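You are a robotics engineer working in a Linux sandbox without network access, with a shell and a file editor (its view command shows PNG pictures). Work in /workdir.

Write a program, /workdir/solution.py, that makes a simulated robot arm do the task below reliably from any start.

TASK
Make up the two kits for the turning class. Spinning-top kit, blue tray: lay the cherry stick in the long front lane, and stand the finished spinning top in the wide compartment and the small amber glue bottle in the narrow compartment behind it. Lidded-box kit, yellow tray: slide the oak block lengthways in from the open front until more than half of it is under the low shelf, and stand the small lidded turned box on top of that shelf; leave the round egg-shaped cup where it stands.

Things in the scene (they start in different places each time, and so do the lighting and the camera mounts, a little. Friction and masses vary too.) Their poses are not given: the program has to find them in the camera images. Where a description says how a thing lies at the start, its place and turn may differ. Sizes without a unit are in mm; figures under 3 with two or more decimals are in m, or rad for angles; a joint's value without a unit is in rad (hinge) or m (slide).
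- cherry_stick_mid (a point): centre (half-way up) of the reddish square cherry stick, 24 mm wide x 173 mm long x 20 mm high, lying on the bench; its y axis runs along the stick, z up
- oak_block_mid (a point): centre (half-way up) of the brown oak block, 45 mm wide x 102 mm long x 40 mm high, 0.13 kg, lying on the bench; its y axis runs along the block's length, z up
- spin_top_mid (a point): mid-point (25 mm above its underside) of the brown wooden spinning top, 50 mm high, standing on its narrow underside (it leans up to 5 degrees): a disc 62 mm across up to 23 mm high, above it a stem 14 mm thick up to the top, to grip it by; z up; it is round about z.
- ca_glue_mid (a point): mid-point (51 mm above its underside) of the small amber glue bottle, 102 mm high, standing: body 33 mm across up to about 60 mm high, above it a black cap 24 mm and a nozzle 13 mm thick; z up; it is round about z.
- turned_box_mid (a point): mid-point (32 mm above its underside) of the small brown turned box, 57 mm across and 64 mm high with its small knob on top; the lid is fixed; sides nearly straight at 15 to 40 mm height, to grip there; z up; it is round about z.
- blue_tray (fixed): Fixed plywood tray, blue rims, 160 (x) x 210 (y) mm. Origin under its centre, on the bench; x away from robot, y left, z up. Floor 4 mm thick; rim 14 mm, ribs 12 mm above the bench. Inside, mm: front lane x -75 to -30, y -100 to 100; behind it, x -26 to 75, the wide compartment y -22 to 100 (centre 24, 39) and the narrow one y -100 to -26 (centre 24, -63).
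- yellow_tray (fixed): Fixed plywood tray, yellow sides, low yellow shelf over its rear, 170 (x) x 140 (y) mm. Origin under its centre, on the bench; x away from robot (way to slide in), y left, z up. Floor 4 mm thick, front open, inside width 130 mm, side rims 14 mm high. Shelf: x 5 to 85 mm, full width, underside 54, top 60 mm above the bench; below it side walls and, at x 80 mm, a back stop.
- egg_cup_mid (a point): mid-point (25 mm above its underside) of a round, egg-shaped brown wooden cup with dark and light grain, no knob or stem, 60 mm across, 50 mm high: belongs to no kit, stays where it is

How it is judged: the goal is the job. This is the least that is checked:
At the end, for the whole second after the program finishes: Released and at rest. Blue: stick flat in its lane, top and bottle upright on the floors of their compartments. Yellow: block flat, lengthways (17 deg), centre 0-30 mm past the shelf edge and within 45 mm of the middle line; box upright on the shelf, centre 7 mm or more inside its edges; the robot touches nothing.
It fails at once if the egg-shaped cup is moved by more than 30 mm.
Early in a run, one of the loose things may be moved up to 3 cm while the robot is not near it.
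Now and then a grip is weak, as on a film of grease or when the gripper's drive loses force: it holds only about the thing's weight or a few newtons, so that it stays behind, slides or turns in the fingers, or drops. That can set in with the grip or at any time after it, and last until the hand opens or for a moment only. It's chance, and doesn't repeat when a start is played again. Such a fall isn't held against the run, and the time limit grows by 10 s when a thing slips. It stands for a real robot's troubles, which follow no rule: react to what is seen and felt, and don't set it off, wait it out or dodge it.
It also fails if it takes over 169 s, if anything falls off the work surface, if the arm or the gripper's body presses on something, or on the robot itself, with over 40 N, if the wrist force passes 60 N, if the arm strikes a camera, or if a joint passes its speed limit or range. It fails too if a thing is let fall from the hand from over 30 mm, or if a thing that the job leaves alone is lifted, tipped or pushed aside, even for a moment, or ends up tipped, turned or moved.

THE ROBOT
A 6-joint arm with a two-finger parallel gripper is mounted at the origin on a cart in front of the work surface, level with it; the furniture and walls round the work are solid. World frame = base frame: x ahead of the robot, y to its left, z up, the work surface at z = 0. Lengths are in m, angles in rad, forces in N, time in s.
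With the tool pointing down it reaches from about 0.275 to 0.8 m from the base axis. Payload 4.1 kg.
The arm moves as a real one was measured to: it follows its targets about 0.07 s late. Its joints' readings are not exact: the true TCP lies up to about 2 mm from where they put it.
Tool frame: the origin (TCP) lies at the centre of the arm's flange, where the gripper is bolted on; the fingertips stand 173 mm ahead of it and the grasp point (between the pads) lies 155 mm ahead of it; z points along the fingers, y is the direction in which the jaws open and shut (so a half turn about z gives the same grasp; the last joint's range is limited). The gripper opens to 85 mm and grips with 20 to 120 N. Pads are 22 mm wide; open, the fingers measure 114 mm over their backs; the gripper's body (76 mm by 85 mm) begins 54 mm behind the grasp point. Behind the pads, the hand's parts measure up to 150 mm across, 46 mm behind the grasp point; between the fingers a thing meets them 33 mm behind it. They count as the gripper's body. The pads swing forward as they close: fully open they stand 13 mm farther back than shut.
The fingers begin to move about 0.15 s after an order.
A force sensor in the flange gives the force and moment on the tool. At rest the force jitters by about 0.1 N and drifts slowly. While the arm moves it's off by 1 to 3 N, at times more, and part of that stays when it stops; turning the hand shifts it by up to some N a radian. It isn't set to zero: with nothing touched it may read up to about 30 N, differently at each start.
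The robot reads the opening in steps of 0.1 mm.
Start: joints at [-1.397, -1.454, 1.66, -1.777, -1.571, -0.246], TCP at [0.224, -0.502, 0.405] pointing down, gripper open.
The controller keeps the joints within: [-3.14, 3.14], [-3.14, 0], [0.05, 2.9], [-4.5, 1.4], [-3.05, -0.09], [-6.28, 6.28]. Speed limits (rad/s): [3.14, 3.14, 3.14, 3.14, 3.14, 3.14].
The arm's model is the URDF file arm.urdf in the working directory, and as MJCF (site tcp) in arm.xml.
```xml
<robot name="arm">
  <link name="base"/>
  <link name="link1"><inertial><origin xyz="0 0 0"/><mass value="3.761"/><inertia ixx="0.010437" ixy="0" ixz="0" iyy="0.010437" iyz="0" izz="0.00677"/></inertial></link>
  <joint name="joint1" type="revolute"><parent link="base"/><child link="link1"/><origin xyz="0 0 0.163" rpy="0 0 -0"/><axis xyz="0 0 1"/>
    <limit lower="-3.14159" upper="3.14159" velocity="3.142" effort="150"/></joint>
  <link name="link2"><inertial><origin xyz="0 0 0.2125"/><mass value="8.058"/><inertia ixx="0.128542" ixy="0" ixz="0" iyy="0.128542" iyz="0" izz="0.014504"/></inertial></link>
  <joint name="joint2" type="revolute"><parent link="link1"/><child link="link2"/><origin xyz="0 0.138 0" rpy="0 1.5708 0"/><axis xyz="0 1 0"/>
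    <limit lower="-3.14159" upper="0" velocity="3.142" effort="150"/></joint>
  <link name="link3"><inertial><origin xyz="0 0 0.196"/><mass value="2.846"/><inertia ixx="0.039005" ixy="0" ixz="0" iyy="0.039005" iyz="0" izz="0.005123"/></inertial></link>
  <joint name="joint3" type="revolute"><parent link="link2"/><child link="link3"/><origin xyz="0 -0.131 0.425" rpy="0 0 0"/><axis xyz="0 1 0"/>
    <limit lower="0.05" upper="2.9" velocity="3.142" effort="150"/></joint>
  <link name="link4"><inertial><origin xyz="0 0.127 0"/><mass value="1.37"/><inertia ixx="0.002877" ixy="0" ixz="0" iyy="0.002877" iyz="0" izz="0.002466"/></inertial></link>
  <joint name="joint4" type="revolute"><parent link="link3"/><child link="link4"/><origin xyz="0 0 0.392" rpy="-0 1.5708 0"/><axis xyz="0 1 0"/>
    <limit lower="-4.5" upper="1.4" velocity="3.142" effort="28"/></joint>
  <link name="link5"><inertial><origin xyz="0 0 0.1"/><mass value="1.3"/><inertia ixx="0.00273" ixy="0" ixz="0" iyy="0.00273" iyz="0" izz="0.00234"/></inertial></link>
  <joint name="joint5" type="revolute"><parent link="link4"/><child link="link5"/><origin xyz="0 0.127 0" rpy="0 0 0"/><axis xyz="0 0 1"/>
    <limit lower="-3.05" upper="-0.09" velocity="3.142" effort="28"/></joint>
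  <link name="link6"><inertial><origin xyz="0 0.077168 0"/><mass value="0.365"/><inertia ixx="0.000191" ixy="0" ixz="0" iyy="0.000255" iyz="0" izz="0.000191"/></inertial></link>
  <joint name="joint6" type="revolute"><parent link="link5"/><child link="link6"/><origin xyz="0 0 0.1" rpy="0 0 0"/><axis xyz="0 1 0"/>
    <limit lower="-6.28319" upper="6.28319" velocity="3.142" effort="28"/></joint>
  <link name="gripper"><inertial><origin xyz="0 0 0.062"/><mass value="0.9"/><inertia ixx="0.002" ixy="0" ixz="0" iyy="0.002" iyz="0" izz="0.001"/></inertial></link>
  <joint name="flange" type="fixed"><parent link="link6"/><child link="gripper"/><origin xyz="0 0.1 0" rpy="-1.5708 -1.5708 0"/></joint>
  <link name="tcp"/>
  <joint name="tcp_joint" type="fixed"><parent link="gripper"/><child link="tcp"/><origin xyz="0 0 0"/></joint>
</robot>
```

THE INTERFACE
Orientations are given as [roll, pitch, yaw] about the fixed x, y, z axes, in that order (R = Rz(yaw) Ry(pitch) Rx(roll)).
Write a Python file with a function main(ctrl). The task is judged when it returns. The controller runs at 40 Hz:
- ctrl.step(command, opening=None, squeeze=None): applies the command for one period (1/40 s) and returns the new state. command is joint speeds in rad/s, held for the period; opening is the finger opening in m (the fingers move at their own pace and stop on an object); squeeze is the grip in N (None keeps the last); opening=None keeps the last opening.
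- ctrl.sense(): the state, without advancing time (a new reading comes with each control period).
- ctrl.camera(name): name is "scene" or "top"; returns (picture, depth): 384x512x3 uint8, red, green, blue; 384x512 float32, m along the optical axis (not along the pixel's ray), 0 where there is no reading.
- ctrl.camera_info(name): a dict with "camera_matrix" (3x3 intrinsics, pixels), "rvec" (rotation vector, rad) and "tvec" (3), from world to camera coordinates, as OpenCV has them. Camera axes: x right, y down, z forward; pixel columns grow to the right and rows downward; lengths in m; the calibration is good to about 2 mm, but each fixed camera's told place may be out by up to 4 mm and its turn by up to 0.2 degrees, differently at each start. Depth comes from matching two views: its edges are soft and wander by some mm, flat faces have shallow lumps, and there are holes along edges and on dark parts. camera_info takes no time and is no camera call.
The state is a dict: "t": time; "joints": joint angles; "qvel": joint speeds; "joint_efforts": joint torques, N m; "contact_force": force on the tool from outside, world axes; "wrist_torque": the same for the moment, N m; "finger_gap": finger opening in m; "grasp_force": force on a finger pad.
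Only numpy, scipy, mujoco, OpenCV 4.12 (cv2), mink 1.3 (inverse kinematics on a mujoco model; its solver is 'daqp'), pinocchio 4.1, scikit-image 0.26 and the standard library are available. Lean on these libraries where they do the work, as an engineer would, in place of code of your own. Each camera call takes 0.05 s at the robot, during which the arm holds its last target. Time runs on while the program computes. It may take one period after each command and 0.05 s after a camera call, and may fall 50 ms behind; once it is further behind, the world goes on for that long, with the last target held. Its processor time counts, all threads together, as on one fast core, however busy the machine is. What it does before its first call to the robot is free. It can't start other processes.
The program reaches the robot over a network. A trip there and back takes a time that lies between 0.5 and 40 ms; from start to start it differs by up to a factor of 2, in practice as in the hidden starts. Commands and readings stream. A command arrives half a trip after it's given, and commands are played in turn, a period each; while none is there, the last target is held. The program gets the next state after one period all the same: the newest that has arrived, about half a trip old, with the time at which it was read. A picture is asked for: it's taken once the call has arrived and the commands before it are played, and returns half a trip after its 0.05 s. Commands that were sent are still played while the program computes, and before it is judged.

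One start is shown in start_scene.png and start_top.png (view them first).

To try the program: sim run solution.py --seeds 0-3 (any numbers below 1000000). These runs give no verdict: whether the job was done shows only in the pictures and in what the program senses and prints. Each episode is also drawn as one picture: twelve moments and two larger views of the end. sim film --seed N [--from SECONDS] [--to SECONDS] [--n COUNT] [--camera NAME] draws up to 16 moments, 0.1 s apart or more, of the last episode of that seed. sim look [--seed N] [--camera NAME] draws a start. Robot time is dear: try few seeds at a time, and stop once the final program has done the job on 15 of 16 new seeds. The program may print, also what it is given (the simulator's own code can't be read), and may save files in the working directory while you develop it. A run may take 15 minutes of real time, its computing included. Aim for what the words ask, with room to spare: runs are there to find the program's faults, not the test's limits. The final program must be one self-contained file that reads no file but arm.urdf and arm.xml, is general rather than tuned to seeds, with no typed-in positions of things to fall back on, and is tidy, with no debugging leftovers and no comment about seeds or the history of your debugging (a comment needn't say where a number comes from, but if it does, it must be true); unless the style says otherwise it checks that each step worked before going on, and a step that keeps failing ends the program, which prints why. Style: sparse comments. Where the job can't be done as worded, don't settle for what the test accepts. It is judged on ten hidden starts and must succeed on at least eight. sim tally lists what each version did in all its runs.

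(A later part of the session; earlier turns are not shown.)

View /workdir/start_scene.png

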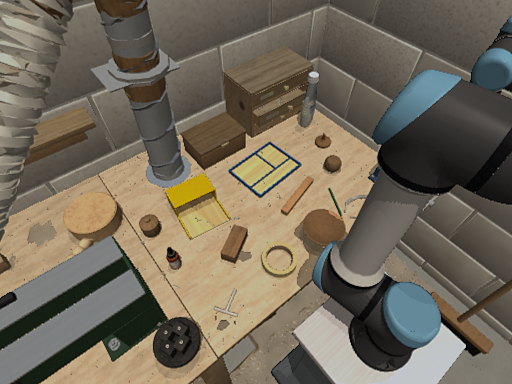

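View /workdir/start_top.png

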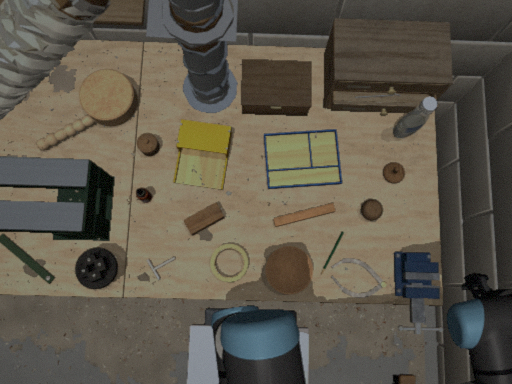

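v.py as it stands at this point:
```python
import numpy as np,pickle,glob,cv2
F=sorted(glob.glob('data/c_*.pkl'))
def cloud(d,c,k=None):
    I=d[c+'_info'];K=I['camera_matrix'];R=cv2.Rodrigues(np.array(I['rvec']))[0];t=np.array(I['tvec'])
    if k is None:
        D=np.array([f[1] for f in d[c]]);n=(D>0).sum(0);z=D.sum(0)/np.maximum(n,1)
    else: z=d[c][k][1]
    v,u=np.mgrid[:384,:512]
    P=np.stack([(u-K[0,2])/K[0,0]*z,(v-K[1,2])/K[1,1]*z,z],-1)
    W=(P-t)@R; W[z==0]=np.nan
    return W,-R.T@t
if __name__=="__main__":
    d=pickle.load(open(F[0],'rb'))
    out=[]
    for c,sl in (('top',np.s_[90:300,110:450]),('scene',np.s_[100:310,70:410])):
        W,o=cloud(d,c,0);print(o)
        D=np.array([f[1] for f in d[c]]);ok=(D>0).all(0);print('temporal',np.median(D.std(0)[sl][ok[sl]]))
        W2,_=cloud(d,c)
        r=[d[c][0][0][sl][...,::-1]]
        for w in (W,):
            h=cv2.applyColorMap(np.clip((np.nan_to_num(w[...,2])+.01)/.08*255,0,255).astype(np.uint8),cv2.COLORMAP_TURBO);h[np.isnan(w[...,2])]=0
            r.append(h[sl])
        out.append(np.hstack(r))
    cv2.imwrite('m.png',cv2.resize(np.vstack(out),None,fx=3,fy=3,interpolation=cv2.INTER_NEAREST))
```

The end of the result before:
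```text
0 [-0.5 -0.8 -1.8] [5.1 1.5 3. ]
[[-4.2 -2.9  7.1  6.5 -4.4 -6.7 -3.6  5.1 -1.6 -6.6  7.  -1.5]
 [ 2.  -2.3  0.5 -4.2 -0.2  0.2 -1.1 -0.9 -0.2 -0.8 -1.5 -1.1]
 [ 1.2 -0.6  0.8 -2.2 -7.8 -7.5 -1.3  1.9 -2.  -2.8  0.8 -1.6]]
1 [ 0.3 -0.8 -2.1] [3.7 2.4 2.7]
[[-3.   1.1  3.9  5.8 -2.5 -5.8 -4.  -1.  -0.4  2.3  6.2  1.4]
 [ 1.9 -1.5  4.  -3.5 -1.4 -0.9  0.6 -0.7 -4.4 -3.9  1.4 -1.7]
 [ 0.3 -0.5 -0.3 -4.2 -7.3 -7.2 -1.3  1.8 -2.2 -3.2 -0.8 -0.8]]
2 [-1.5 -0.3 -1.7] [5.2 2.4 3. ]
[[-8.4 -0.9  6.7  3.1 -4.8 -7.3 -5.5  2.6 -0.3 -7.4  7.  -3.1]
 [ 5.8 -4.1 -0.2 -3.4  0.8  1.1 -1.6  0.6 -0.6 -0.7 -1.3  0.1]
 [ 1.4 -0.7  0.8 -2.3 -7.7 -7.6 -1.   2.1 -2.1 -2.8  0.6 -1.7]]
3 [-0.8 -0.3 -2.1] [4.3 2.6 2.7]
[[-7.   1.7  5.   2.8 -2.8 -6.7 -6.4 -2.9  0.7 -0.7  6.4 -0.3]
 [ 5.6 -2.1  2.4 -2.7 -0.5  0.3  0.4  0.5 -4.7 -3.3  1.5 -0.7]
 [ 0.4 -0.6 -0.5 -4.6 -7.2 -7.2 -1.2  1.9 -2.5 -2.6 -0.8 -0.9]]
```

```bash
cd /workdir; cat > solution.py <<'E'
"""Makes up the two turning-class kits: look, move one thing, look again, until all is in place."""
import os
from dataclasses import dataclass

import cv2
import mink
import mujoco
import numpy as np
from scipy import ndimage
from scipy.optimize import least_squares, linear_sum_assignment
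from scipy.spatial import cKDTree
from scipy.spatial.transform import Rotation

DT = 1 / 40
TIME_LIMIT = 169.0
UP = np.array([0.0, 0.0, 1.0])
GRASP_POINT = 0.155
FINGERTIP = 0.018
FULL_OPEN = 0.085
FLOOR = 0.004
SHELF_TOP = 0.060
SHELF_EDGE = 0.005
GOOD_FIT = 0.0026
MAX_TRIES = 5


class Retry(Exception):
    """A step went wrong; look again and start it anew."""


class GiveUp(Exception):
    """The job cannot be finished."""


# ---------------------------------------------------------------- geometry

def turn(axis, angle):
    return Rotation.from_rotvec(np.asarray(axis) * angle).as_matrix()


def unit(v):
    return v / np.linalg.norm(v)


@dataclass
class Pose:
    p: np.ndarray
    R: np.ndarray

    def __matmul__(self, other):
        return Pose(self.world(other.p), self.R @ other.R)

    def inverse(self):
        return Pose(-self.p @ self.R, self.R.T)

    def world(self, points):
        return np.asarray(points) @ self.R.T + self.p

    def local(self, points):
        return (points - self.p) @ self.R

    def moved(self, shift):
        return Pose(self.p + shift, self.R)


def level_pose(x, y, z, yaw=0.0):
    return Pose(np.array([x, y, z]), turn(UP, yaw))


def hand_pose(point, jaws, approach=-UP):
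    return Pose(np.asarray(point), np.column_stack([np.cross(jaws, approach), jaws, approach]))


class Bar:
    """A cuboid about its centre, long in y."""
    round = False

    def __init__(self, *size):
        self.half = np.array(size) / 2000
        self.height, self.span = 2 * self.half[2], 2 * self.half[1]
        self.outline = np.array([(x, y, z) for x in (-1, 1) for y in np.linspace(-1, 1, 9)
                                 for z in (-1, 1)]) * self.half

    def distance(self, points):
        d = np.abs(points) - self.half
        return np.linalg.norm(np.maximum(d, 0), axis=1) + np.minimum(d.max(axis=1), 0)


class Turned:
    """A solid of revolution about its mid-point, from (radius, height) pairs in mm."""
    round = True
    CELL, MIDDLE = 0.0005, 240

    def __init__(self, *profile):
        r, z = np.array(profile).T / 1000
        self.height, self.span = z.max(), 2 * r.max()
        z = z - self.height / 2
        corners = np.column_stack([np.r_[r, -r[::-1]], np.r_[z, z[::-1]]])
        inside = np.zeros((2 * self.MIDDLE + 1,) * 2, np.uint8)
        cv2.fillPoly(inside, [np.round(corners / self.CELL).astype(np.int32) + self.MIDDLE], 1)
        edt = ndimage.distance_transform_edt
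        self.table = ndimage.gaussian_filter(edt(1 - inside) - edt(inside), 1) * self.CELL
        self.outline = np.array([(a * np.cos(t), a * np.sin(t), b) for a, b in zip(r, z)
                                 for t in np.arange(8) * np.pi / 4])

    def distance(self, points):
        cells = np.array([points[:, 2], np.hypot(points[:, 0], points[:, 1])]) / self.CELL
        return ndimage.map_coordinates(self.table, cells + self.MIDDLE, order=1, mode="nearest")


SHAPES = {
    "stick": Bar(24, 173, 20),
    "block": Bar(45, 102, 40),
    "top": Turned((8, 0), (30, 9), (30, 14), (22, 18), (7, 21), (6, 50)),
    "box": Turned((27, 0), (27, 49), (22, 52), (6, 55), (5, 64)),
    "bottle": Turned((16, 0), (16, 58), (12, 65), (11, 77), (6, 82), (4, 102)),
    "cup": Turned((18, 0), (28, 14), (28, 30), (22, 43), (12, 49), (4, 50)),
}


@dataclass
class Job:
    tray: str
    spot: tuple       # where its underside is set down, in the tray's frame
    leeway: tuple     # how far from there it still counts as in place
    grip_z: float     # of the grasp point above its underside
    width: float
    opening: float
    squeeze: float


JOBS = {
    "stick": Job("blue", (-0.0525, 0.0, FLOOR), (0.013, 0.016), 0.029, 0.024, 0.050, 40),
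    "block": Job("yellow", (-0.058, 0.0, FLOOR), (0.012, 0.030), 0.032, 0.045, 0.075, 40),
    "top": Job("blue", (0.024, 0.039, FLOOR), (0.020, 0.030), 0.045, 0.014, 0.045, 30),
    "box": Job("yellow", (0.042, 0.0, SHELF_TOP), (0.018, 0.040), 0.036, 0.057, FULL_OPEN, 40),
    "bottle": Job("blue", (0.024, -0.063, FLOOR), (0.032, 0.020), 0.080, 0.024, 0.055, 30),
}
BLOCK_HOME = SHELF_EDGE + 0.015


# -------------------------------------------------------------- perception

def within_reach(points):
    radius = np.hypot(points[..., 0], points[..., 1])
    return (points[..., 0] > 0.22) & (radius > 0.27) & (radius < 0.83)


class Camera:
    def __init__(self, ctrl, name):
        self.ctrl, self.name = ctrl, name
        info = ctrl.camera_info(name)
        K = np.array(info["camera_matrix"])
        R = cv2.Rodrigues(np.array(info["rvec"], float))[0]
        v, u = np.mgrid[:384, :512]
        self.focal = K[0, 0]
        self.origin = -np.ravel(info["tvec"]) @ R
        self.rays = np.dstack([u, v, np.ones_like(u)]) @ (np.linalg.inv(K).T @ R)
        self.background = np.zeros(u.shape)

    def grab(self, count):
        frames = [self.ctrl.camera(self.name) for _ in range(count)]
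        self.colour = frames[-1][0].astype(np.float32)
        depths = np.array([f[1] for f in frames])
        readings = (depths > 0).sum(axis=0, dtype=np.float32)
        self.depth = depths.sum(axis=0) / np.maximum(readings, 1)
        slope = np.hypot(*np.gradient(self.depth)) * self.focal
        self.seen = readings > 0
        self.solid = self.seen & (slope < 3.0 * self.depth)    # not smeared over an edge
        self.project()

    def project(self):
        self.points = self.origin + self.rays * self.depth[..., None]

    def level(self):
        """Corrects the tilt and the depth scale so that the bench lies at z = 0."""
        P = self.points[::2, ::2][self.solid[::2, ::2]]
        P = P[(P[:, 0] > 0.24) & (P[:, 0] < 0.9) & (np.abs(P[:, 1]) < 0.5) & (np.abs(P[:, 2]) < 0.015)]
        A = np.column_stack([P[:, :2], np.ones(len(P))])
        keep = np.ones(len(P), bool)
        for band in (0.006, 0.004, 0.003, 0.003):
            plane = np.linalg.lstsq(A[keep], P[keep, 2], rcond=None)[0]
            keep = np.abs(A @ plane - P[:, 2]) < band
        Q = turn([-plane[1], plane[0], 0], 1)
        drop = -((P[keep].mean(axis=0) - self.origin) @ Q.T)[2]
        self.rays = self.rays @ Q.T * (self.origin[2] / drop)
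        self.project()

    def on_plane(self, mask, z):
        rays = self.rays[mask]
        return (self.origin + rays * ((z - self.origin[2]) / rays[:, 2:]))[:, :2]

    def regions(self, mask):
        count, labels, stats, _ = cv2.connectedComponentsWithStats(mask.astype(np.uint8))
        return [labels == k for k in range(1, count) if stats[k, cv2.CC_STAT_AREA] > 100]

    def find_blue_tray(self):
        ribs = np.array([[-77.5, -102.5, -77.5, 102.5], [77.5, -102.5, 77.5, 102.5],
                         [-77.5, -102.5, 77.5, -102.5], [-77.5, 102.5, 77.5, 102.5],
                         [-28, -102.5, -28, 102.5], [-28, -24, 77.5, -24]]) / 1000
        red, _, blue = np.moveaxis(self.colour, 2, 0)
        mask = (blue > 1.05 * red) & (blue > 25) & (np.abs(self.points[..., 2] - 0.008) < 0.018)
        mask &= within_reach(self.points)

        def misfit(x, P):
            L = (P - x[:2]) @ turn(UP, x[2])[:2, :2]
            return np.linalg.norm(L[:, None] - np.clip(L[:, None], ribs[:, :2], ribs[:, 2:]), axis=2).min(axis=1)

        fits = []
        for region in self.regions(cv2.dilate(mask.astype(np.uint8), np.ones((5, 5)))):
            P = self.on_plane(region & mask, 0.010)
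            centre, size, angle = cv2.minAreaRect(P.astype(np.float32))
            if 0.14 < min(size) and max(size) < 0.27:
                yaw = (np.radians(angle) + np.pi / 4) % (np.pi / 2) - np.pi / 4
                fit = least_squares(misfit, [*centre, yaw], args=(P,), loss="cauchy", f_scale=0.004)
                fits.append((np.median(fit.fun), fit.x))
        return min((f for f in fits if f[0] < 0.004), key=lambda f: f[0], default=(0, None))[1]

    def find_yellow_tray(self):
        red, green, blue = np.moveaxis(self.colour, 2, 0)
        yellow = (blue < 0.5 * np.minimum(red, green)) & within_reach(self.points)
        for region in self.regions(yellow & (np.abs(self.points[..., 2] - SHELF_TOP) < 0.018)):
            P = self.on_plane(region, SHELF_TOP)
            spread, axes = np.linalg.eigh(np.cov(P.T))
            if np.allclose(np.sqrt(12 * spread), [0.08, 0.14], atol=0.015):
                ahead = axes[:, 0] * np.sign(axes[0, 0])
                return np.r_[P.mean(axis=0) - 0.045 * ahead, np.arctan2(ahead[1], ahead[0])]
        return None

    def raised(self):
        """Mask of the pixels that stand out from the background."""
        z = self.points[..., 2]
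        mask = self.seen & (z > self.background + 0.008) & (z < 0.135) & within_reach(self.points)
        return (cv2.morphologyEx(mask.astype(np.uint8), cv2.MORPH_OPEN, np.ones((3, 3))) > 0) & self.solid


def clusters(points):
    if not len(points):
        return []
    cells = ((points[:, :2] - points[:, :2].min(axis=0)) / 0.005).astype(int)
    grid = np.zeros(cells.max(axis=0) + 1, bool)
    grid[tuple(cells.T)] = True
    labels, count = ndimage.label(grid, np.ones((3, 3)))
    groups = [points[labels[tuple(cells.T)] == k] for k in range(1, count + 1)]
    return [g for g in groups if len(g) >= 40]


def misfit(shape, pose, points):
    return np.minimum(np.abs(shape.distance(pose.local(points))), 0.01).mean()


def fit(shape, start, points, free=False):
    """Slides the shape onto the points: level at its height, or in all six freedoms."""
    points = points[::1 + len(points) // 400]

    def pose(x):
        if free:
            return Pose(start.p + x[:3], turn(x[3:], 20) @ start.R)
        return Pose(start.p + [x[0], x[1], 0], turn(UP, 20 * x[2]) @ start.R)

    def residual(x):
        return np.r_[shape.distance(pose(x).local(points)), 0.1 * x]

    return pose(least_squares(residual, np.zeros(6 if free else 3), loss="soft_l1", f_scale=0.002,
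                              x_scale=0.01, ftol=1e-4, max_nfev=25).x)


class Scene:
    def __init__(self, ctrl):
        self.cameras = [Camera(ctrl, "top"), Camera(ctrl, "scene")]
        self.things = {}
        for camera in self.cameras:
            camera.grab(4)
            camera.level()
        self.find_trays()
        self.find_things(self.raised())
        missing = [name for name in SHAPES if name not in self.things]
        if missing:
            raise GiveUp("cannot find: " + ", ".join(missing))
        for camera in self.cameras:
            self.learn_background(camera)

    def find_trays(self):
        blues = [camera.find_blue_tray() for camera in self.cameras]
        found = [b for b in blues if b is not None]
        if not found:
            raise GiveUp("cannot find the blue tray")
        blue = np.mean(found, axis=0)
        # Both cameras' places are a little out: move each to their common opinion.
        for camera, own in zip(self.cameras, blues):
            if own is not None:
                camera.origin[:2] += (blue - own)[:2]
                camera.project()
        yellows = [y for y in (camera.find_yellow_tray() for camera in self.cameras) if y is not None]
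        if not yellows:
            raise GiveUp("cannot find the yellow tray")
        self.trays = {name: level_pose(x, y, 0, yaw)
                      for name, (x, y, yaw) in (("blue", blue), ("yellow", yellows[0]))}
        for camera in self.cameras:
            for name, half in (("blue", (0.085, 0.110)), ("yellow", (0.092, 0.077))):
                on_tray = (np.abs(self.trays[name].local(camera.points)[..., :2]) < half).all(axis=2)
                camera.background[on_tray] = np.inf

    def learn_background(self, camera):
        z = np.where(camera.seen, camera.points[..., 2], 0.2)
        near = camera.seen & (z > 0.006) & within_reach(camera.points)
        loose = np.zeros(z.shape, np.uint8)
        for name, pose in self.things.items():
            loose[near] |= SHAPES[name].distance(pose.local(camera.points[near])) < 0.008
        z[cv2.dilate(loose, np.ones((5, 5))) > 0] = 0
        camera.background = np.maximum(z, 0)

    def raised(self):
        return np.vstack([camera.points[camera.raised()] for camera in self.cameras])

    def support(self, name, point):
        """Height of the surface on which the thing would rest at this place."""
        x, y, _ = self.trays["yellow"].local(point)
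        if abs(x) < 0.085 and abs(y) < 0.07:
            return SHELF_TOP if x > SHELF_EDGE and point[2] > SHELF_TOP else FLOOR
        x, y, _ = self.trays["blue"].local(point)
        return FLOOR if abs(x) < 0.08 and abs(y) < 0.105 else 0.0

    def match(self, name, points, fallen):
        """Best (misfit, pose) of a thing for a cluster of points."""
        shape = SHAPES[name]
        middle = points.mean(axis=0)
        axis = np.linalg.eigh(np.cov(points[:, :2].T))[1][:, 1]
        length = np.ptp(points[:, :2] @ axis)
        longest = max(shape.span, shape.height if fallen else 0)
        shortest = min(shape.span, 0.05) if fallen else shape.span
        if not 0.7 * shortest < length < 1.2 * longest + 0.025:
            return np.inf, None
        yaw = np.arctan2(-axis[0], axis[1])
        start = level_pose(*middle[:2], self.support(name, middle) + shape.height / 2, yaw)
        poses = [fit(shape, start, points)]
        if fallen and misfit(shape, poses[0], points) > GOOD_FIT:
            low = np.r_[middle[:2], points[:, 2].max() - min(shape.span, shape.height) / 2]
            if shape.round:
                lying = turn([1, 0, 0], 2.1 if name == "top" else np.pi / 2)
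                starts = [Pose(low, turn(UP, yaw + k * np.pi / 2) @ lying) for k in range(4)]
            else:
                starts = [Pose(low, start.R @ turn([0, 1, 0], np.pi / 2))]
            poses = [fit(shape, s, points, free=True) for s in [poses[0]] + starts]
        return min(((misfit(shape, p, points), p) for p in poses), key=lambda m: m[0])

    def find_things(self, points, fallen=False):
        names = [name for name in SHAPES if name not in self.things]
        groups = clusters(points)
        if not names or not groups:
            return
        matches = [[self.match(name, group, fallen) for group in groups] for name in names]
        costs = np.array([[min(m[0], 0.005) for m in row] for row in matches])
        for i, j in zip(*linear_sum_assignment(costs)):
            if costs[i, j] < 0.004:
                self.things[names[i]] = matches[i][j][1]

    def follow(self, name, points):
        """The thing's pose if it stands close to where it is expected, else None."""
        shape, pose = SHAPES[name], self.things[name]
        for reach in (0.015, 0.010):
            near = points[shape.distance(pose.local(points)) < reach]
            if len(near) < 40:
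                return None
            pose = fit(shape, pose, near)
        close = np.linalg.norm(pose.p - self.things[name].p) < 0.012
        return pose if close and misfit(shape, pose, near) < GOOD_FIT else None

    def update(self):
        for camera in self.cameras:
            camera.grab(3)
        points = self.raised()
        poses = {name: self.follow(name, points) for name in self.things}
        self.things = {name: pose for name, pose in poses.items() if pose is not None}
        for name, pose in self.things.items():
            points = points[SHAPES[name].distance(pose.local(points)) > 0.008]
        self.find_things(points, fallen=True)

    def has_moved(self, name):
        """Judges by whatever part of the thing the arm leaves in view."""
        for camera in self.cameras:
            camera.grab(1)
        shape, pose, points = SHAPES[name], self.things[name], self.raised()
        for other, there in self.things.items():
            if other != name:
                points = points[SHAPES[other].distance(there.local(points)) > 0.008]
        away = shape.distance(pose.local(points[points[:, 2] < pose.p[2] + shape.height / 2 + 0.005]))
        strays = ((away > 0.007) & (away < 0.035)).sum()
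        return strays > max(15, 0.04 * (away < 0.007).sum())

    def surfaces(self):
        """Points on all that stands on the bench or hangs over it."""
        parts = []
        for camera in self.cameras:
            P = camera.points[cv2.erode(camera.solid.astype(np.uint8), np.ones((2, 2))) > 0]
            own_arm = (P[:, 0] < 0.33) & (P[:, 2] > 0.15)
            parts.append(P[(P[:, 2] > 0.008) & (P[:, 0] > 0.22) & (P[:, 0] < 0.9) & ~own_arm])
        parts += [pose.world(SHAPES[name].outline) for name, pose in self.things.items()]
        P = np.vstack(parts)
        cells = np.round(P / 0.004).astype(np.int64) @ [1 << 20, 1 << 10, 1]
        return P[np.unique(cells, return_index=True)[1]]

    def goal(self, name):
        job = JOBS[name]
        x, y, z = job.spot
        yaw = -np.pi / 2 if name == "block" else 0.0
        return self.trays[job.tray] @ level_pose(x, y, z + SHAPES[name].height / 2, yaw)

    def in_tray(self, name):
        return self.trays[JOBS[name].tray].inverse() @ self.things[name]

    def in_place(self, name):
        if name not in self.things:
            return False
        job, shape, pose = JOBS[name], SHAPES[name], self.in_tray(name)
        x, y, z = job.spot
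        if name == "block":
            x = BLOCK_HOME
        if (np.abs(pose.p[:2] - (x, y)) > job.leeway).any():
            return False
        if shape.round:
            return pose.R[2, 2] > np.cos(0.2) and abs(pose.p[2] - shape.height / 2 - z) < 0.005
        flat = pose.world(shape.outline)[:, 2].max() < z + shape.height + 0.0065
        return flat and abs(pose.R[0 if name == "block" else 1, 1]) > np.cos(0.2)

    def block_lined_up(self):
        pose = self.in_tray("block")
        x, y, z = pose.p
        return -0.07 < x < BLOCK_HOME and abs(y) < 0.03 and z < 0.03 and abs(pose.R[0, 1]) > np.cos(0.3)


# ------------------------------------------------------------------ the arm

class Kinematics:
    """Poses are those of the grasp point."""

    def __init__(self):
        path = "arm.xml" if os.path.exists("arm.xml") else os.path.join(os.path.dirname(__file__), "arm.xml")
        self.model = mujoco.MjModel.from_xml_path(path)
        self.data = mujoco.MjData(self.model)
        self.config = mink.Configuration(self.model)
        self.task = mink.FrameTask("tcp", "site", position_cost=1.0, orientation_cost=0.3, lm_damping=0.1)
        self.limits = [mink.ConfigurationLimit(self.model, min_distance_from_limits=0.05)]

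    def forward(self, q):
        self.data.qpos[:] = q
        mujoco.mj_kinematics(self.model, self.data)
        R = self.data.site_xmat[0].reshape(3, 3).copy()
        return Pose(self.data.site_xpos[0] + GRASP_POINT * R[:, 2], R)

    def inverse(self, pose, seed):
        flange = pose.p - GRASP_POINT * pose.R[:, 2]
        self.task.set_target(mink.SE3.from_rotation_and_translation(mink.SO3.from_matrix(pose.R), flange))
        self.config.update(seed)
        for _ in range(30):
            if np.linalg.norm(self.task.compute_error(self.config)) < 5e-5:
                return self.config.q
            step = mink.solve_ik(self.config, [self.task], 1.0, "daqp", damping=1e-6, limits=self.limits)
            self.config.integrate_inplace(step / max(1.0, 2 * np.abs(step).max()), 1.0)
        return None

    def facing(self, q, point):
        """The joints q, swung about the base towards the point with the hand's heading kept."""
        here = self.forward(q).p
        swing = np.arctan2(point[1], point[0]) - np.arctan2(here[1], here[0])
        return q + swing * np.array([1, 0, 0, 0, 0, 1])

    def balls(self, q, hand):
        """Rows of (x, y, z, radius) that cover the forearm, the wrist and the hand."""
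        pose = self.forward(q)
        elbow, wrist1, wrist2, wrist3 = self.data.xpos[3:7]
        links = [(*(0.5 * elbow + 0.5 * wrist1), 0.05), (*(0.25 * elbow + 0.75 * wrist1), 0.05), (*wrist1, 0.06),
                 (*(wrist1 + wrist2) / 2, 0.045), (*wrist2, 0.06), (*wrist3, 0.055)]
        return np.vstack([links, np.column_stack([pose.world(hand[:, :3]), hand[:, 3]])])


def hand_balls(opening, load=()):
    g = opening / 2
    side = [(g + 0.007, 0.006, 0.012), (g + 0.007, -0.010, 0.012), (g + 0.014, -0.028, 0.016),
            (0.042 + g / 4, -0.050, 0.022), (0.042, -0.078, 0.022), (0.020, -0.056, 0.020)]
    rows = [(0, sign * y, z, r) for y, z, r in side for sign in (-1, 1)]
    rows += [(0, 0, z, 0.043) for z in (-0.090, -0.120, -0.150, -0.180, -0.210)]
    return np.array(rows + [(*point, 0.0) for point in load])


class Planner:
    ROOM = 0.020

    def __init__(self, kin, scene, name):
        self.kin = kin
        points = scene.surfaces()
        self.all = cKDTree(points, balanced_tree=False)
        own = SHAPES[name].distance(scene.things[name].local(points)) < 0.012
        self.others = cKDTree(points[~own], balanced_tree=False)
        self.cup = scene.things["cup"].p if "cup" in scene.things else None

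    def clearance(self, path, hand, tree):
        balls = np.vstack([self.kin.balls(q, hand) for q in path])
        gaps = tree.query(balls[:, :3], distance_upper_bound=0.06 + self.ROOM)[0] - balls[:, 3]
        return min(gaps.min(), self.ROOM)

    def choose(self, poses, hand, seed, penalties=0.0):
        """The (pose, joints) that leaves the hand most room for least turning."""
        options = []
        for pose, penalty in zip(poses, np.broadcast_to(penalties, len(poses))):
            start = self.kin.facing(seed, pose.p)
            swing = (self.kin.forward(start).R[:, 1] @ pose.R[:, 1], self.kin.forward(start).R[:, 1] @ pose.R[:, 0])
            start[5] += np.arctan2(swing[1], swing[0])
            q = self.kin.inverse(pose, start)
            above = None if q is None else self.kin.inverse(pose.moved(0.04 * UP), q)
            if above is not None and abs(q[5]) < 5.5:
                room = self.clearance([q, above], hand, self.others)
                options.append((room - penalty - 0.001 * np.abs(q - seed)[3:].sum(), pose, q))
        if not options:
            raise Retry("it is out of reach")
        return max(options, key=lambda o: o[0])[1:]

    def route(self, start, end, levels, hand, loaded=False):
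        """A joint path between the points above two joint positions, as low and short as is free.

        levels: (cost, height of the grasp point at the start, at the end), None for no change.
        """
        tree = self.others if loaded else self.all
        a, b = self.kin.forward(start), self.kin.forward(end)
        across = unit(np.cross(UP, b.p - a.p) + 1e-9)
        s = np.linspace(0, 1, 25)[:, None]
        ends, best = {}, (np.inf, None)
        options = [(cost + abs(bow), bow, heights) for cost, *heights in levels
                   for bow in (0, 0.04, -0.04, 0.08, -0.08, 0.13, -0.13)]
        for cost, bow, heights in sorted(options, key=lambda o: o[0]):
            if cost >= best[0]:
                break
            key = tuple(heights)
            if key not in ends:
                ends[key] = [q if z is None else self.kin.inverse(pose.moved((z - pose.p[2]) * UP), q)
                             for q, pose, z in zip((start, end), (a, b), heights)]
            q0, q1 = ends[key]
            if q0 is None or q1 is None:
                continue
            middle = self.kin.forward((q0 + q1) / 2)
            via = (self.kin.forward(q0).p + self.kin.forward(q1).p) / 2 + bow * across
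            via = self.kin.inverse(Pose(via, middle.R), (q0 + q1) / 2)
            if via is None:
                continue
            path = (1 - s) * q0 + s * q1 + 4 * s * (1 - s) * (via - (q0 + q1) / 2)
            track = np.array([self.kin.forward(q).p for q in path])
            if np.hypot(track[:, 0], track[:, 1]).min() < 0.30:
                continue
            cost += 60 * (self.ROOM - self.clearance(path[2:-2], hand, tree))
            cost += 30 * (self.ROOM - self.clearance(path[[0, 1, -2, -1]], hand, tree))
            if loaded and self.cup is not None:
                cost += 10 * max(0.0, 0.09 - np.linalg.norm((track - self.cup)[:, :2], axis=1).min())
            if cost < best[0]:
                best = cost, path
        if best[1] is None:
            raise Retry("there is no way to it")
        return best[1]


class Arm:
    def __init__(self, ctrl, kin):
        self.ctrl, self.kin = ctrl, kin
        self.state = ctrl.sense()
        self.q = np.array(self.state["joints"])
        self.holding = False
        self.opening = FULL_OPEN

    @property
    def pose(self):
        return self.kin.forward(self.q)

    def step(self, q=None, **grip):
        speed = np.zeros(6) if q is None else np.clip((q - self.q) / DT, -2.6, 2.6)
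        self.q = self.q + speed * DT
        self.state = self.ctrl.step(speed, **grip)

    def wait(self, seconds):
        for _ in range(round(seconds / DT)):
            self.step()

    def force(self):
        return np.array(self.state["contact_force"])

    def halt(self, speed):
        for share in np.linspace(1, 0, 2 + int(np.abs(speed).max() * 6))[1:]:
            self.step(self.q + share * speed * DT)

    def follow(self, path, seconds, limit, steady=False):
        """Runs a joint path. Returns False if a force over the limit stopped it."""
        t = np.linspace(0, 1, max(3, round(seconds / DT)) + 1)[1:]
        progress = t if steady else t - np.sin(2 * np.pi * t) / (2 * np.pi)
        knots = np.linspace(0, 1, len(path))
        baseline = self.force()
        for q in np.column_stack([np.interp(progress, knots, joint) for joint in np.transpose(path)]):
            speed = (q - self.q) / DT
            self.step(q)
            if np.linalg.norm(self.force() - baseline) > limit:
                self.back_off()
                return False
            if self.holding and self.state["finger_gap"] < 0.004:
                self.halt(speed)
                self.holding = False
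                raise Retry("it slipped out of the fingers")
        return True

    def back_off(self):
        """Takes back the distance by which the targets have run ahead of the arm."""
        for q in np.linspace(self.q, self.state["joints"], 3)[1:]:
            self.step(q)
        self.wait(0.1)

    def line_path(self, target):
        start, path = self.pose, [self.q]
        count = 1 + int(np.linalg.norm(target - start.p) / 0.02)
        for point in np.linspace(start.p, target, count + 1)[1:]:
            path.append(self.kin.inverse(Pose(point, start.R), path[-1]))
            if path[-1] is None:
                raise Retry("the way is out of reach")
        return path

    def creep(self, target, speed, limit):
        """Straight and at an even speed. Returns False on contact."""
        return self.follow(self.line_path(target), np.linalg.norm(target - self.pose.p) / speed, limit, steady=True)

    def line(self, target, speed=0.15, limit=15.0):
        length = np.linalg.norm(target - self.pose.p)
        if length > 1e-4 and not self.follow(self.line_path(target), 0.25 + length / speed, limit):
            raise Retry("the hand met something")

    def travel(self, path, speed):
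        self.line(self.kin.forward(path[0]).p)
        track = np.array([self.kin.forward(q).p for q in path])
        length = np.linalg.norm(np.diff(track, axis=0), axis=1).sum()
        sweep = np.abs(np.diff(path, axis=0)).max() * (len(path) - 1)
        if not self.follow(path, 0.4 + max(length / speed, sweep / 1.1), 25.0):
            raise Retry("the arm met something on its way")

    def fingers(self, opening, squeeze=None, wait=True):
        self.holding, self.opening = False, opening
        self.step(opening=opening, squeeze=squeeze)
        gaps = []
        while wait and len(gaps) < 80 and (len(gaps) < 14 or np.ptp(gaps[-5:]) > 0.0003):
            self.step()
            gaps.append(self.state["finger_gap"])


# ------------------------------------------------------------------ the job

class Kitter:
    FREE_LEVELS = ((0.0, 0.165), (0.1, 0.135), (0.1, 0.20), (0.2, 0.105), (0.3, 0.24))

    def __init__(self, ctrl, kin):
        self.kin = kin
        self.arm = Arm(ctrl, kin)
        self.home = self.arm.q.copy()
        self.scene = Scene(ctrl)
        self.planner = None

    def run(self):
        tries = dict.fromkeys(JOBS, 0)
        while True:
            todo = [name for name in JOBS if not self.scene.in_place(name)]
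            if not todo:
                return
            name = min(todo, key=lambda n: tries[n] // 3)
            tries[name] += 1
            if tries[name] > MAX_TRIES:
                raise GiveUp(f"the {name} is not in place after {MAX_TRIES} tries")
            if self.arm.state["t"] > TIME_LIMIT - 5:
                raise GiveUp("no time is left for: " + ", ".join(todo))
            try:
                self.handle(name)
            except Retry as trouble:
                print(f"{self.arm.state['t']:.1f} s, {name}: {trouble}")
            self.go_home()
            self.scene.update()

    def handle(self, name):
        if name not in self.scene.things:
            raise Retry("it is not to be seen")
        self.planner = Planner(self.kin, self.scene, name)
        if name == "block" and self.scene.block_lined_up():
            self.push_block(self.scene.in_tray(name).p)
            return
        self.pick_and_place(name)
        if name == "block":
            self.push_block(self.scene.in_tray(name).p)

    def grasps(self, name):
        """Hand poses for the thing as it lies, a penalty for each, and the width to be gripped."""
        job, shape, pose = JOBS[name], SHAPES[name], self.scene.things[name]
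        if not shape.round:
            along = unit(pose.R[:, 1] * [1, 1, 0])
            point = pose.p + (job.grip_z - shape.height / 2) * UP
            shifts = [(0, 0.0), (-0.015, 0.008), (0.015, 0.008)]
            return ([hand_pose(point + shift * along, side * np.cross(UP, along))
                     for shift, _ in shifts for side in (1, -1)],
                    np.repeat([penalty for _, penalty in shifts], 2), job.width)
        axis = pose.R[:, 2]
        if axis[2] > 0.75:
            point = pose.world([0, 0, job.grip_z - shape.height / 2])
            here = self.kin.forward(self.kin.facing(self.home, point)).R[:, 1]
            jaws = [unit(np.cross(axis, turn(UP, a) @ np.cross(here, UP))) for a in np.arange(-6, 6) * np.pi / 12]
            return [hand_pose(point, j, -axis) for j in jaws], 0.0, job.width
        raise Retry("it lies on its side")

    def placements(self, name, in_hand):
        goal, shape = self.scene.goal(name), SHAPES[name]
        if shape.round:
            turns = [turn(UP, a) for a in np.arange(24) * np.pi / 12]
            return [Pose(goal.p, goal.R @ R) @ in_hand.inverse() for R in turns]
        jaws = goal.R[:, 0]
        point = goal.p + (JOBS[name].grip_z - shape.height / 2) * UP
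        hands = [hand_pose(point, side * jaws) for side in (1, -1)]
        return [hand.moved(-in_hand.p[0] * hand.R[:, 0]) for hand in hands]

    def go_above(self, q, opening, lowest):
        """Brings the empty hand to a point over the joint position q."""
        arm = self.arm
        from_home = np.allclose(arm.q, self.home)
        levels = [(cost, None if from_home else z, z) for cost, z in self.FREE_LEVELS if z >= lowest]
        path = self.planner.route(arm.q, q, levels, hand_balls(opening))
        arm.fingers(opening, wait=False)
        arm.travel(path, 0.5)
        arm.wait(0.1)

    def go_home(self):
        arm = self.arm
        for _ in range(3):
            if np.allclose(arm.q, self.home):
                arm.wait(0.15)
                return
            try:
                if arm.holding:
                    self.put_down()
                lowest = min(arm.pose.p[2] + 0.06, 0.165)
                levels = [(cost, z, None) for cost, z in self.FREE_LEVELS if z >= lowest]
                arm.travel(self.planner.route(arm.q, self.home, levels, hand_balls(arm.opening)), 0.5)
            except Retry as trouble:
                print(f"{arm.state['t']:.1f} s, withdrawing: {trouble}")
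        if not np.allclose(arm.q, self.home):
            raise GiveUp("the arm cannot withdraw")

    def put_down(self):
        """Lowers whatever is held on to what is below it."""
        arm = self.arm
        arm.creep(np.r_[arm.pose.p[:2], FINGERTIP + 0.004], 0.025, 6.0)
        arm.fingers(min(arm.state["finger_gap"] + 0.025, FULL_OPEN))

    def pick_and_place(self, name):
        arm, planner, job, shape = self.arm, self.planner, JOBS[name], SHAPES[name]
        thing = self.scene.things[name]
        grasps, penalties, width = self.grasps(name)
        grasp, q_grasp = planner.choose(grasps, hand_balls(job.opening), self.kin.facing(self.home, thing.p), penalties)
        in_hand = grasp.inverse() @ thing
        release = min(width + 0.022, FULL_OPEN)
        place, q_place = planner.choose(self.placements(name, in_hand), hand_balls(release), q_grasp)
        outline = thing.world(shape.outline)
        hang = max(grasp.p[2] - outline[:, 2].min(), place.p[2] - job.spot[2])
        levels = [(2 * h, max(h + hang, grasp.p[2] + 0.025), max(h + hang, place.p[2] + 0.025))
                  for h in (0.025, 0.038, 0.05, 0.065, 0.085, 0.11, 0.14)]
        carry = planner.route(q_grasp, q_place, levels, hand_balls(width, in_hand.world(shape.outline)), loaded=True)

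        self.go_above(q_grasp, job.opening, outline[:, 2].max() + FINGERTIP + 0.025)
        if self.scene.has_moved(name):
            raise Retry("it has been moved")
        self.descend(grasp.p, outline[:, 2].max())
        self.grip(job, width)
        arm.line(self.kin.forward(carry[0]).p, speed=0.08)
        arm.wait(0.15)
        self.scene.things[name] = self.scene.goal(name)
        arm.travel(carry, 0.22)
        self.set_down(place.p)
        if name == "block":
            self.slide_block(0.028)
        arm.fingers(release)

    def descend(self, point, top):
        """Down to the point, slowly from where the fingertips could land on something."""
        arm = self.arm
        arm.line(np.r_[point[:2], max(top + FINGERTIP + 0.006, point[2])], speed=0.2)
        if not arm.creep(point, 0.04, 7.0):
            raise Retry("the fingers landed on something")
        arm.wait(0.05)

    def grip(self, job, width):
        arm = self.arm
        arm.fingers(0.0, job.squeeze)
        gap, force = arm.state["finger_gap"], arm.state["grasp_force"]
        if abs(gap - width) > 0.007 or force < 0.3 * job.squeeze:
            arm.fingers(job.opening)
            raise Retry(f"poor grip ({1000 * gap:.0f} mm, {force:.0f} N)")
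        arm.holding = True

    def set_down(self, point):
        arm = self.arm
        if arm.pose.p[2] > point[2] + 0.03:
            arm.line(point + 0.025 * UP, speed=0.1, limit=8.0)
        arm.wait(0.1)
        if arm.creep(point + 0.003 * UP, 0.025, 6.0):
            arm.creep(point - 0.006 * UP, 0.010, 4.0)

    def slide_block(self, distance):
        arm = self.arm
        arm.creep(arm.pose.p + distance * self.scene.trays["yellow"].R[:, 0] + 0.001 * UP, 0.04, 10.0)
        self.scene.things["block"] = self.scene.things["block"].moved(distance * self.scene.trays["yellow"].R[:, 0])

    def push_block(self, centre):
        """Pushes the block's rear face with the edges of both pads."""
        arm, tray = self.arm, self.scene.trays["yellow"]
        opening, height = 0.018, FLOOR + FINGERTIP + 0.010
        behind = SHAPES["block"].span / 2 + 0.011
        start = tray.world([centre[0] - behind - 0.016, centre[1], height])
        end = tray.world([BLOCK_HOME - behind, centre[1], height])
        if np.allclose(arm.q, self.home):
            hands = [hand_pose(start, side * tray.R[:, 1]) for side in (1, -1)]
            self.go_above(self.planner.choose(hands, hand_balls(opening), self.home)[1], opening, 0.1)
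        else:
            arm.line(np.r_[arm.pose.p[:2], 0.085])
            arm.fingers(opening, wait=False)
            arm.line(np.r_[start[:2], 0.085])
        self.descend(start, FLOOR + SHAPES["block"].height)
        free = arm.creep(end, 0.04, 10.0)
        arm.wait(0.1)
        arm.line(arm.pose.p - 0.012 * tray.R[:, 0])
        self.scene.things["block"] = tray @ level_pose(BLOCK_HOME, centre[1], FLOOR + 0.02, -np.pi / 2)
        if not free:
            raise Retry("it stuck while being pushed")


def main(ctrl):
    kin = Kinematics()
    try:
        Kitter(ctrl, kin).run()
        print("Both kits are made up.")
    except GiveUp as reason:
        print(f"Stopped: {reason}.")
E
cat > off.py <<'E'
import os;os.environ['OMP_NUM_THREADS']='1';os.environ['OPENBLAS_NUM_THREADS']='1'
from v import F
import pickle,time,numpy as np,sys
import solution as S
class C:
    def __init__(s,d): s.d=d;s.k=0
    def camera_info(s,n): return s.d[n+'_info']
    def camera(s,n): s.k+=1;return s.d[n][s.k%4]
    def sense(s): return s.d['s']
if __name__=="__main__":
  for f in F:
    c=C(pickle.load(open(f,'rb')));t=time.process_time()
    try: sc=S.Scene(c)
    except S.GiveUp as e: print(f,e);continue
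    t1=time.process_time();sc.update();t2=time.process_time()
    print(f'--- {t1-t:.2f} {t2-t1:.2f}',[None if y is None else np.round(y*1e3) for y in [k.find_yellow_tray() for k in sc.cameras]],[k.find_blue_tray() is not None for k in sc.cameras])
    for n,p in sc.things.items():
        sh=S.SHAPES[n];o=[]
        P=sc.raised();P=P[sh.distance(p.local(P))<.01]
        for cam in sc.cameras:
            Q=cam.points[cam.raised()];Q=Q[sh.distance(p.local(Q))<.01]
            o.append((len(Q),np.round((S.fit(sh,p,Q).p-p.p)[:2]*1e3,1).tolist()) if len(Q)>10 else None)
        print(n,np.round(p.p*1e3),round(S.misfit(sh,p,P)*1e3,2),o,[round(sc.match(m,P,False)[0]*1e3,2) for m in('box','cup')] if n in('box','cup') else '')
E
python3 off.py
```

```text
--- 1.06 0.13 [array([635., 141., -15.]), array([629., 145., -14.])] [True, True]
stick [ 456. -181.   10.] 1.35 [(614, [0.8, 0.5]), (341, [-0.7, -0.1])] 
block [479. 130.  20.] 1.22 [(534, [3.3, -2.0]), (569, [-0.3, 0.1])] 
top [ 587. -386.   25.] 2.2 [(372, [-0.1, -1.0]), (130, [-1.2, 0.9])] 
box [ 398. -331.   32.] 1.94 [(300, [1.6, -3.3]), (237, [-0.3, 0.7])] [np.float64(1.94), np.float64(4.19)]
bottle [577. 296.  51.] 1.07 [(84, [-0.2, 0.6]), (159, [-0.2, -0.7])] 
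cup [438. 286.  25.] 1.31 [(265, [1.3, -0.4]), (315, [-0.6, 0.2])] [np.float64(4.57), np.float64(1.31)]
--- 0.86 0.07 [array([ 643.,  169., -124.]), array([ 640.,  173., -119.])] [True, True]
stick [446.  90.  10.] 1.35 [(549, [1.4, 2.9]), (435, [-0.6, -0.1])] 
block [415. -97.  20.] 1.26 [(561, [2.5, 2.7]), (477, [-0.4, -0.1])] 
top [ 437. -314.   25.] 2.4 [(332, [0.4, -0.5]), (164, [1.0, -1.1])] 
box [477. 279.  32.] 1.35 [(273, [1.7, -1.2]), (333, [-0.2, 0.3])] [np.float64(1.35), np.float64(5.47)]
bottle [ 572. -375.   51.] 1.27 [(90, [1.6, 0.7]), (97, [-1.2, -0.5])] 
cup [588. 342.  25.] 1.22 [(278, [0.2, 1.2]), (285, [-0.1, -0.9])] [np.float64(4.62), np.float64(1.22)]
--- 0.53 0.06 [array([ 608., -156.,   68.]), array([ 604., -151.,   78.])] [True, True]
stick [429.  89.  10.] 1.25 [(619, [1.0, 1.4]), (479, [-1.2, -0.9])] 
block [ 443. -184.   20.] 1.4 [(549, [0.6, 0.1]), (335, [-0.6, -0.3])] 
top [631. 271.  25.] 1.85 [(333, [0.7, -1.0]), (255, [-0.4, 0.3])] 
box [ 553. -353.   32.] 1.55 [(264, [-0.0, -0.9]), (178, [-0.3, 0.2])] [np.float64(1.55), np.float64(4.5)]
bottle [ 386. -323.   51.] 1.27 [(58, [0.2, -0.7]), (123, [0.1, 0.4])] 
cup [452. 274.  25.] 1.3 [(276, [1.0, -0.5]), (308, [-0.8, -0.1])] [np.float64(4.76), np.float64(1.3)]
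--- 0.44 0.07 [array([ 611.,  -75., -154.]), array([ 607.,  -71., -116.])] [True, True]
stick [ 454. -115.   10.] 1.37 [(575, [-0.2, -0.7]), (357, [0.6, 1.5])] 
block [464.  67.  20.] 1.48 [(513, [-3.5, 3.4]), (447, [0.1, 0.0])] 
top [ 510. -295.   25.] 2.28 [(337, [-0.1, -2.0]), (149, [0.1, 2.2])] 
box [578. 332.  32.] 1.42 [(263, [3.0, -1.4]), (334, [-0.6, 0.2])] [np.float64(1.42), np.float64(5.09)]
bottle [ 599. -393.   51.] 2.54 [(107, [-0.2, -3.8]), (95, [-2.7, 1.0])] 
cup [437. 275.  25.] 1.21 [(265, [1.4, -0.5]), (312, [-0.5, 0.2])] [np.float64(4.53), np.float64(1.21)]
--- 0.44 0.07 [array([ 600., -122., -150.]), array([ 599., -119.,  -94.])] [True, True]
stick [ 467. -106.   10.] 1.48 [(608, [1.5, 3.5]), (347, [-0.3, -0.7])] 
block [432.  63.  20.] 1.28 [(570, [0.6, -3.0]), (452, [0.7, 0.6])] 
top [ 457. -339.   25.] 1.97 [(385, [0.7, 0.8]), (159, [-1.3, -1.6])] 
box [410. 337.  32.] 1.71 [(280, [4.6, 0.9]), (383, [-0.3, -1.3])] [np.float64(1.71), np.float64(4.8)]
bottle [597. 306.  51.] 1.55 [(82, [4.4, -2.2]), (159, [-0.7, -0.8])] 
cup [ 553. -356.   25.] 1.48 [(296, [-0.6, 0.8]), (162, [0.5, -1.0])] [np.float64(3.97), np.float64(1.48)]
--- 0.50 0.06 [array([ 629.,  122., -199.]), array([ 625.,  126., -151.])] [True, True]
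stick [493.  61.  10.] 1.48 [(580, [1.3, -0.1]), (399, [-1.2, 0.4])] 
block [ 438. -102.   20.] 1.25 [(523, [1.0, -2.6]), (480, [-0.0, 0.2])] 
top [376. 318.  25.] 2.04 [(353, [2.6, 2.8]), (382, [-1.7, -2.0])] 
box [587. 352.  32.] 1.72 [(279, [5.0, -0.0]), (352, [-0.8, -1.4])] [np.float64(1.72), np.float64(4.79)]
bottle [ 440. -306.   51.] 1.44 [(75, [0.1, -1.0]), (124, [-0.0, 0.5])] 
cup [ 562. -327.   25.] 1.63 [(287, [1.5, 0.7]), (171, [-1.2, -0.6])] [np.float64(4.09), np.float64(1.63)]
--- 0.42 0.06 [array([ 625., -166.,  -68.]), array([ 624., -158.,  -72.])] [True, False]
stick [ 461. -111.   10.] 1.3 [(583, [-0.5, -0.4]), (368, [0.3, -0.2])] 
block [471.  76.  20.] 1.4 [(507, [0.6, 0.5]), (521, [-0.0, -0.2])] 
top [412. 300.  25.] 2.33 [(356, [-1.4, 0.5]), (357, [1.3, -0.6])] 
box [574. 300.  32.] 1.47 [(296, [-0.7, -0.3]), (308, [0.1, 0.2])] [np.float64(1.47), np.float64(5.05)]
bottle [ 411. -407.   51.] 1.52 [(80, [-0.4, -1.6]), (118, [-0.1, 0.7])] 
cup [ 590. -318.   25.] 1.67 [(245, [1.7, -0.4]), (163, [-1.7, 0.3])] [np.float64(4.91), np.float64(1.67)]
--- 0.42 0.06 [array([616., 159.,  92.]), array([612., 162., 133.])] [True, True]
stick [435. 104.  10.] 1.35 [(588, [0.4, -0.6]), (477, [-0.3, 0.2])] 
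block [ 435. -174.   20.] 1.33 [(562, [1.7, -1.8]), (345, [-0.2, 0.1])] 
top [395. 236.  25.] 2.05 [(384, [0.1, 2.6]), (348, [0.1, -1.6])] 
box [579. 316.  32.] 1.39 [(321, [0.1, 0.5]), (339, [-0.1, -0.5])] [np.float64(1.39), np.float64(5.08)]
bottle [ 428. -343.   51.] 1.39 [(65, [2.1, -0.7]), (121, [-0.5, 0.5])] 
cup [ 584. -299.   25.] 1.55 [(287, [1.6, -1.1]), (160, [-1.8, 0.5])] [np.float64(4.17), np.float64(1.55)]
--- 0.46 0.06 [array([ 630., -159.,  138.]), array([ 625., -153.,  140.])] [True, True]
stick [ 435. -135.   10.] 1.51 [(612, [1.2, 1.6]), (357, [-1.2, 1.4])] 
block [450.  56.  20.] 1.27 [(558, [1.6, 0.0]), (528, [-0.0, -0.2])] 
top [626. 281.  25.] 1.73 [(311, [-0.2, 0.2]), (241, [0.0, -0.3])] 
box [ 447. -399.   32.] 1.53 [(301, [2.0, -0.8]), (209, [-1.3, -0.1])] [np.float64(1.53), np.float64(5.25)]
bottle [ 637. -290.   51.] 1.38 [(90, [0.8, 0.0]), (100, [-1.0, -0.1])] 
cup [439. 257.  25.] 1.44 [(276, [2.9, 0.2]), (310, [-1.3, -0.7])] [np.float64(4.62), np.float64(1.44)]
data/c_1799214991282571751.pkl cannot find the blue tray
--- 0.56 0.06 [array([634., 120., 155.]), array([630., 126., 165.])] [True, True]
stick [ 479. -187.   10.] 1.73 [(605, [1.3, -2.0]), (303, [-1.4, 0.1])] 
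block [467.  48.  20.] 1.3 [(534, [2.2, 1.5]), (523, [-0.4, 0.2])] 
top [ 515. -311.   25.] 2.26 [(273, [1.1, -0.9]), (142, [-3.3, 0.0])] 
box [ 596. -326.   32.] 1.66 [(293, [1.0, -0.9]), (180, [-0.8, 0.4])] [np.float64(1.66), np.float64(4.49)]
bottle [420. 278.  51.] 1.21 [(69, [0.4, -0.1]), (172, [-0.1, -0.2])] 
cup [654. 297.  25.] 1.93 [(271, [3.8, -0.4]), (273, [-1.8, -1.1])] [np.float64(5.08), np.float64(1.93)]
--- 0.41 0.06 [array([ 560., -148., -125.]), array([ 557., -141., -133.])] [True, True]
stick [ 430. -161.   10.] 1.37 [(605, [-0.5, -0.9]), (328, [-0.0, 0.3])] 
block [422.  19.  20.] 1.26 [(564, [1.1, 0.7]), (514, [-0.3, 0.1])] 
top [ 530. -286.   25.] 1.73 [(369, [-0.4, 0.4]), (139, [0.5, -0.1])] 
box [ 455. -352.   32.] 1.68 [(293, [0.9, -1.4]), (200, [-0.0, 0.4])] [np.float64(1.68), np.float64(4.31)]
bottle [611. 317.  51.] 1.68 [(130, [-1.4, 2.8]), (156, [-0.4, -2.0])] 
cup [426. 271.  25.] 1.63 [(304, [1.1, -2.4]), (306, [-0.3, 1.4])] [np.float64(4.02), np.float64(1.63)]
```

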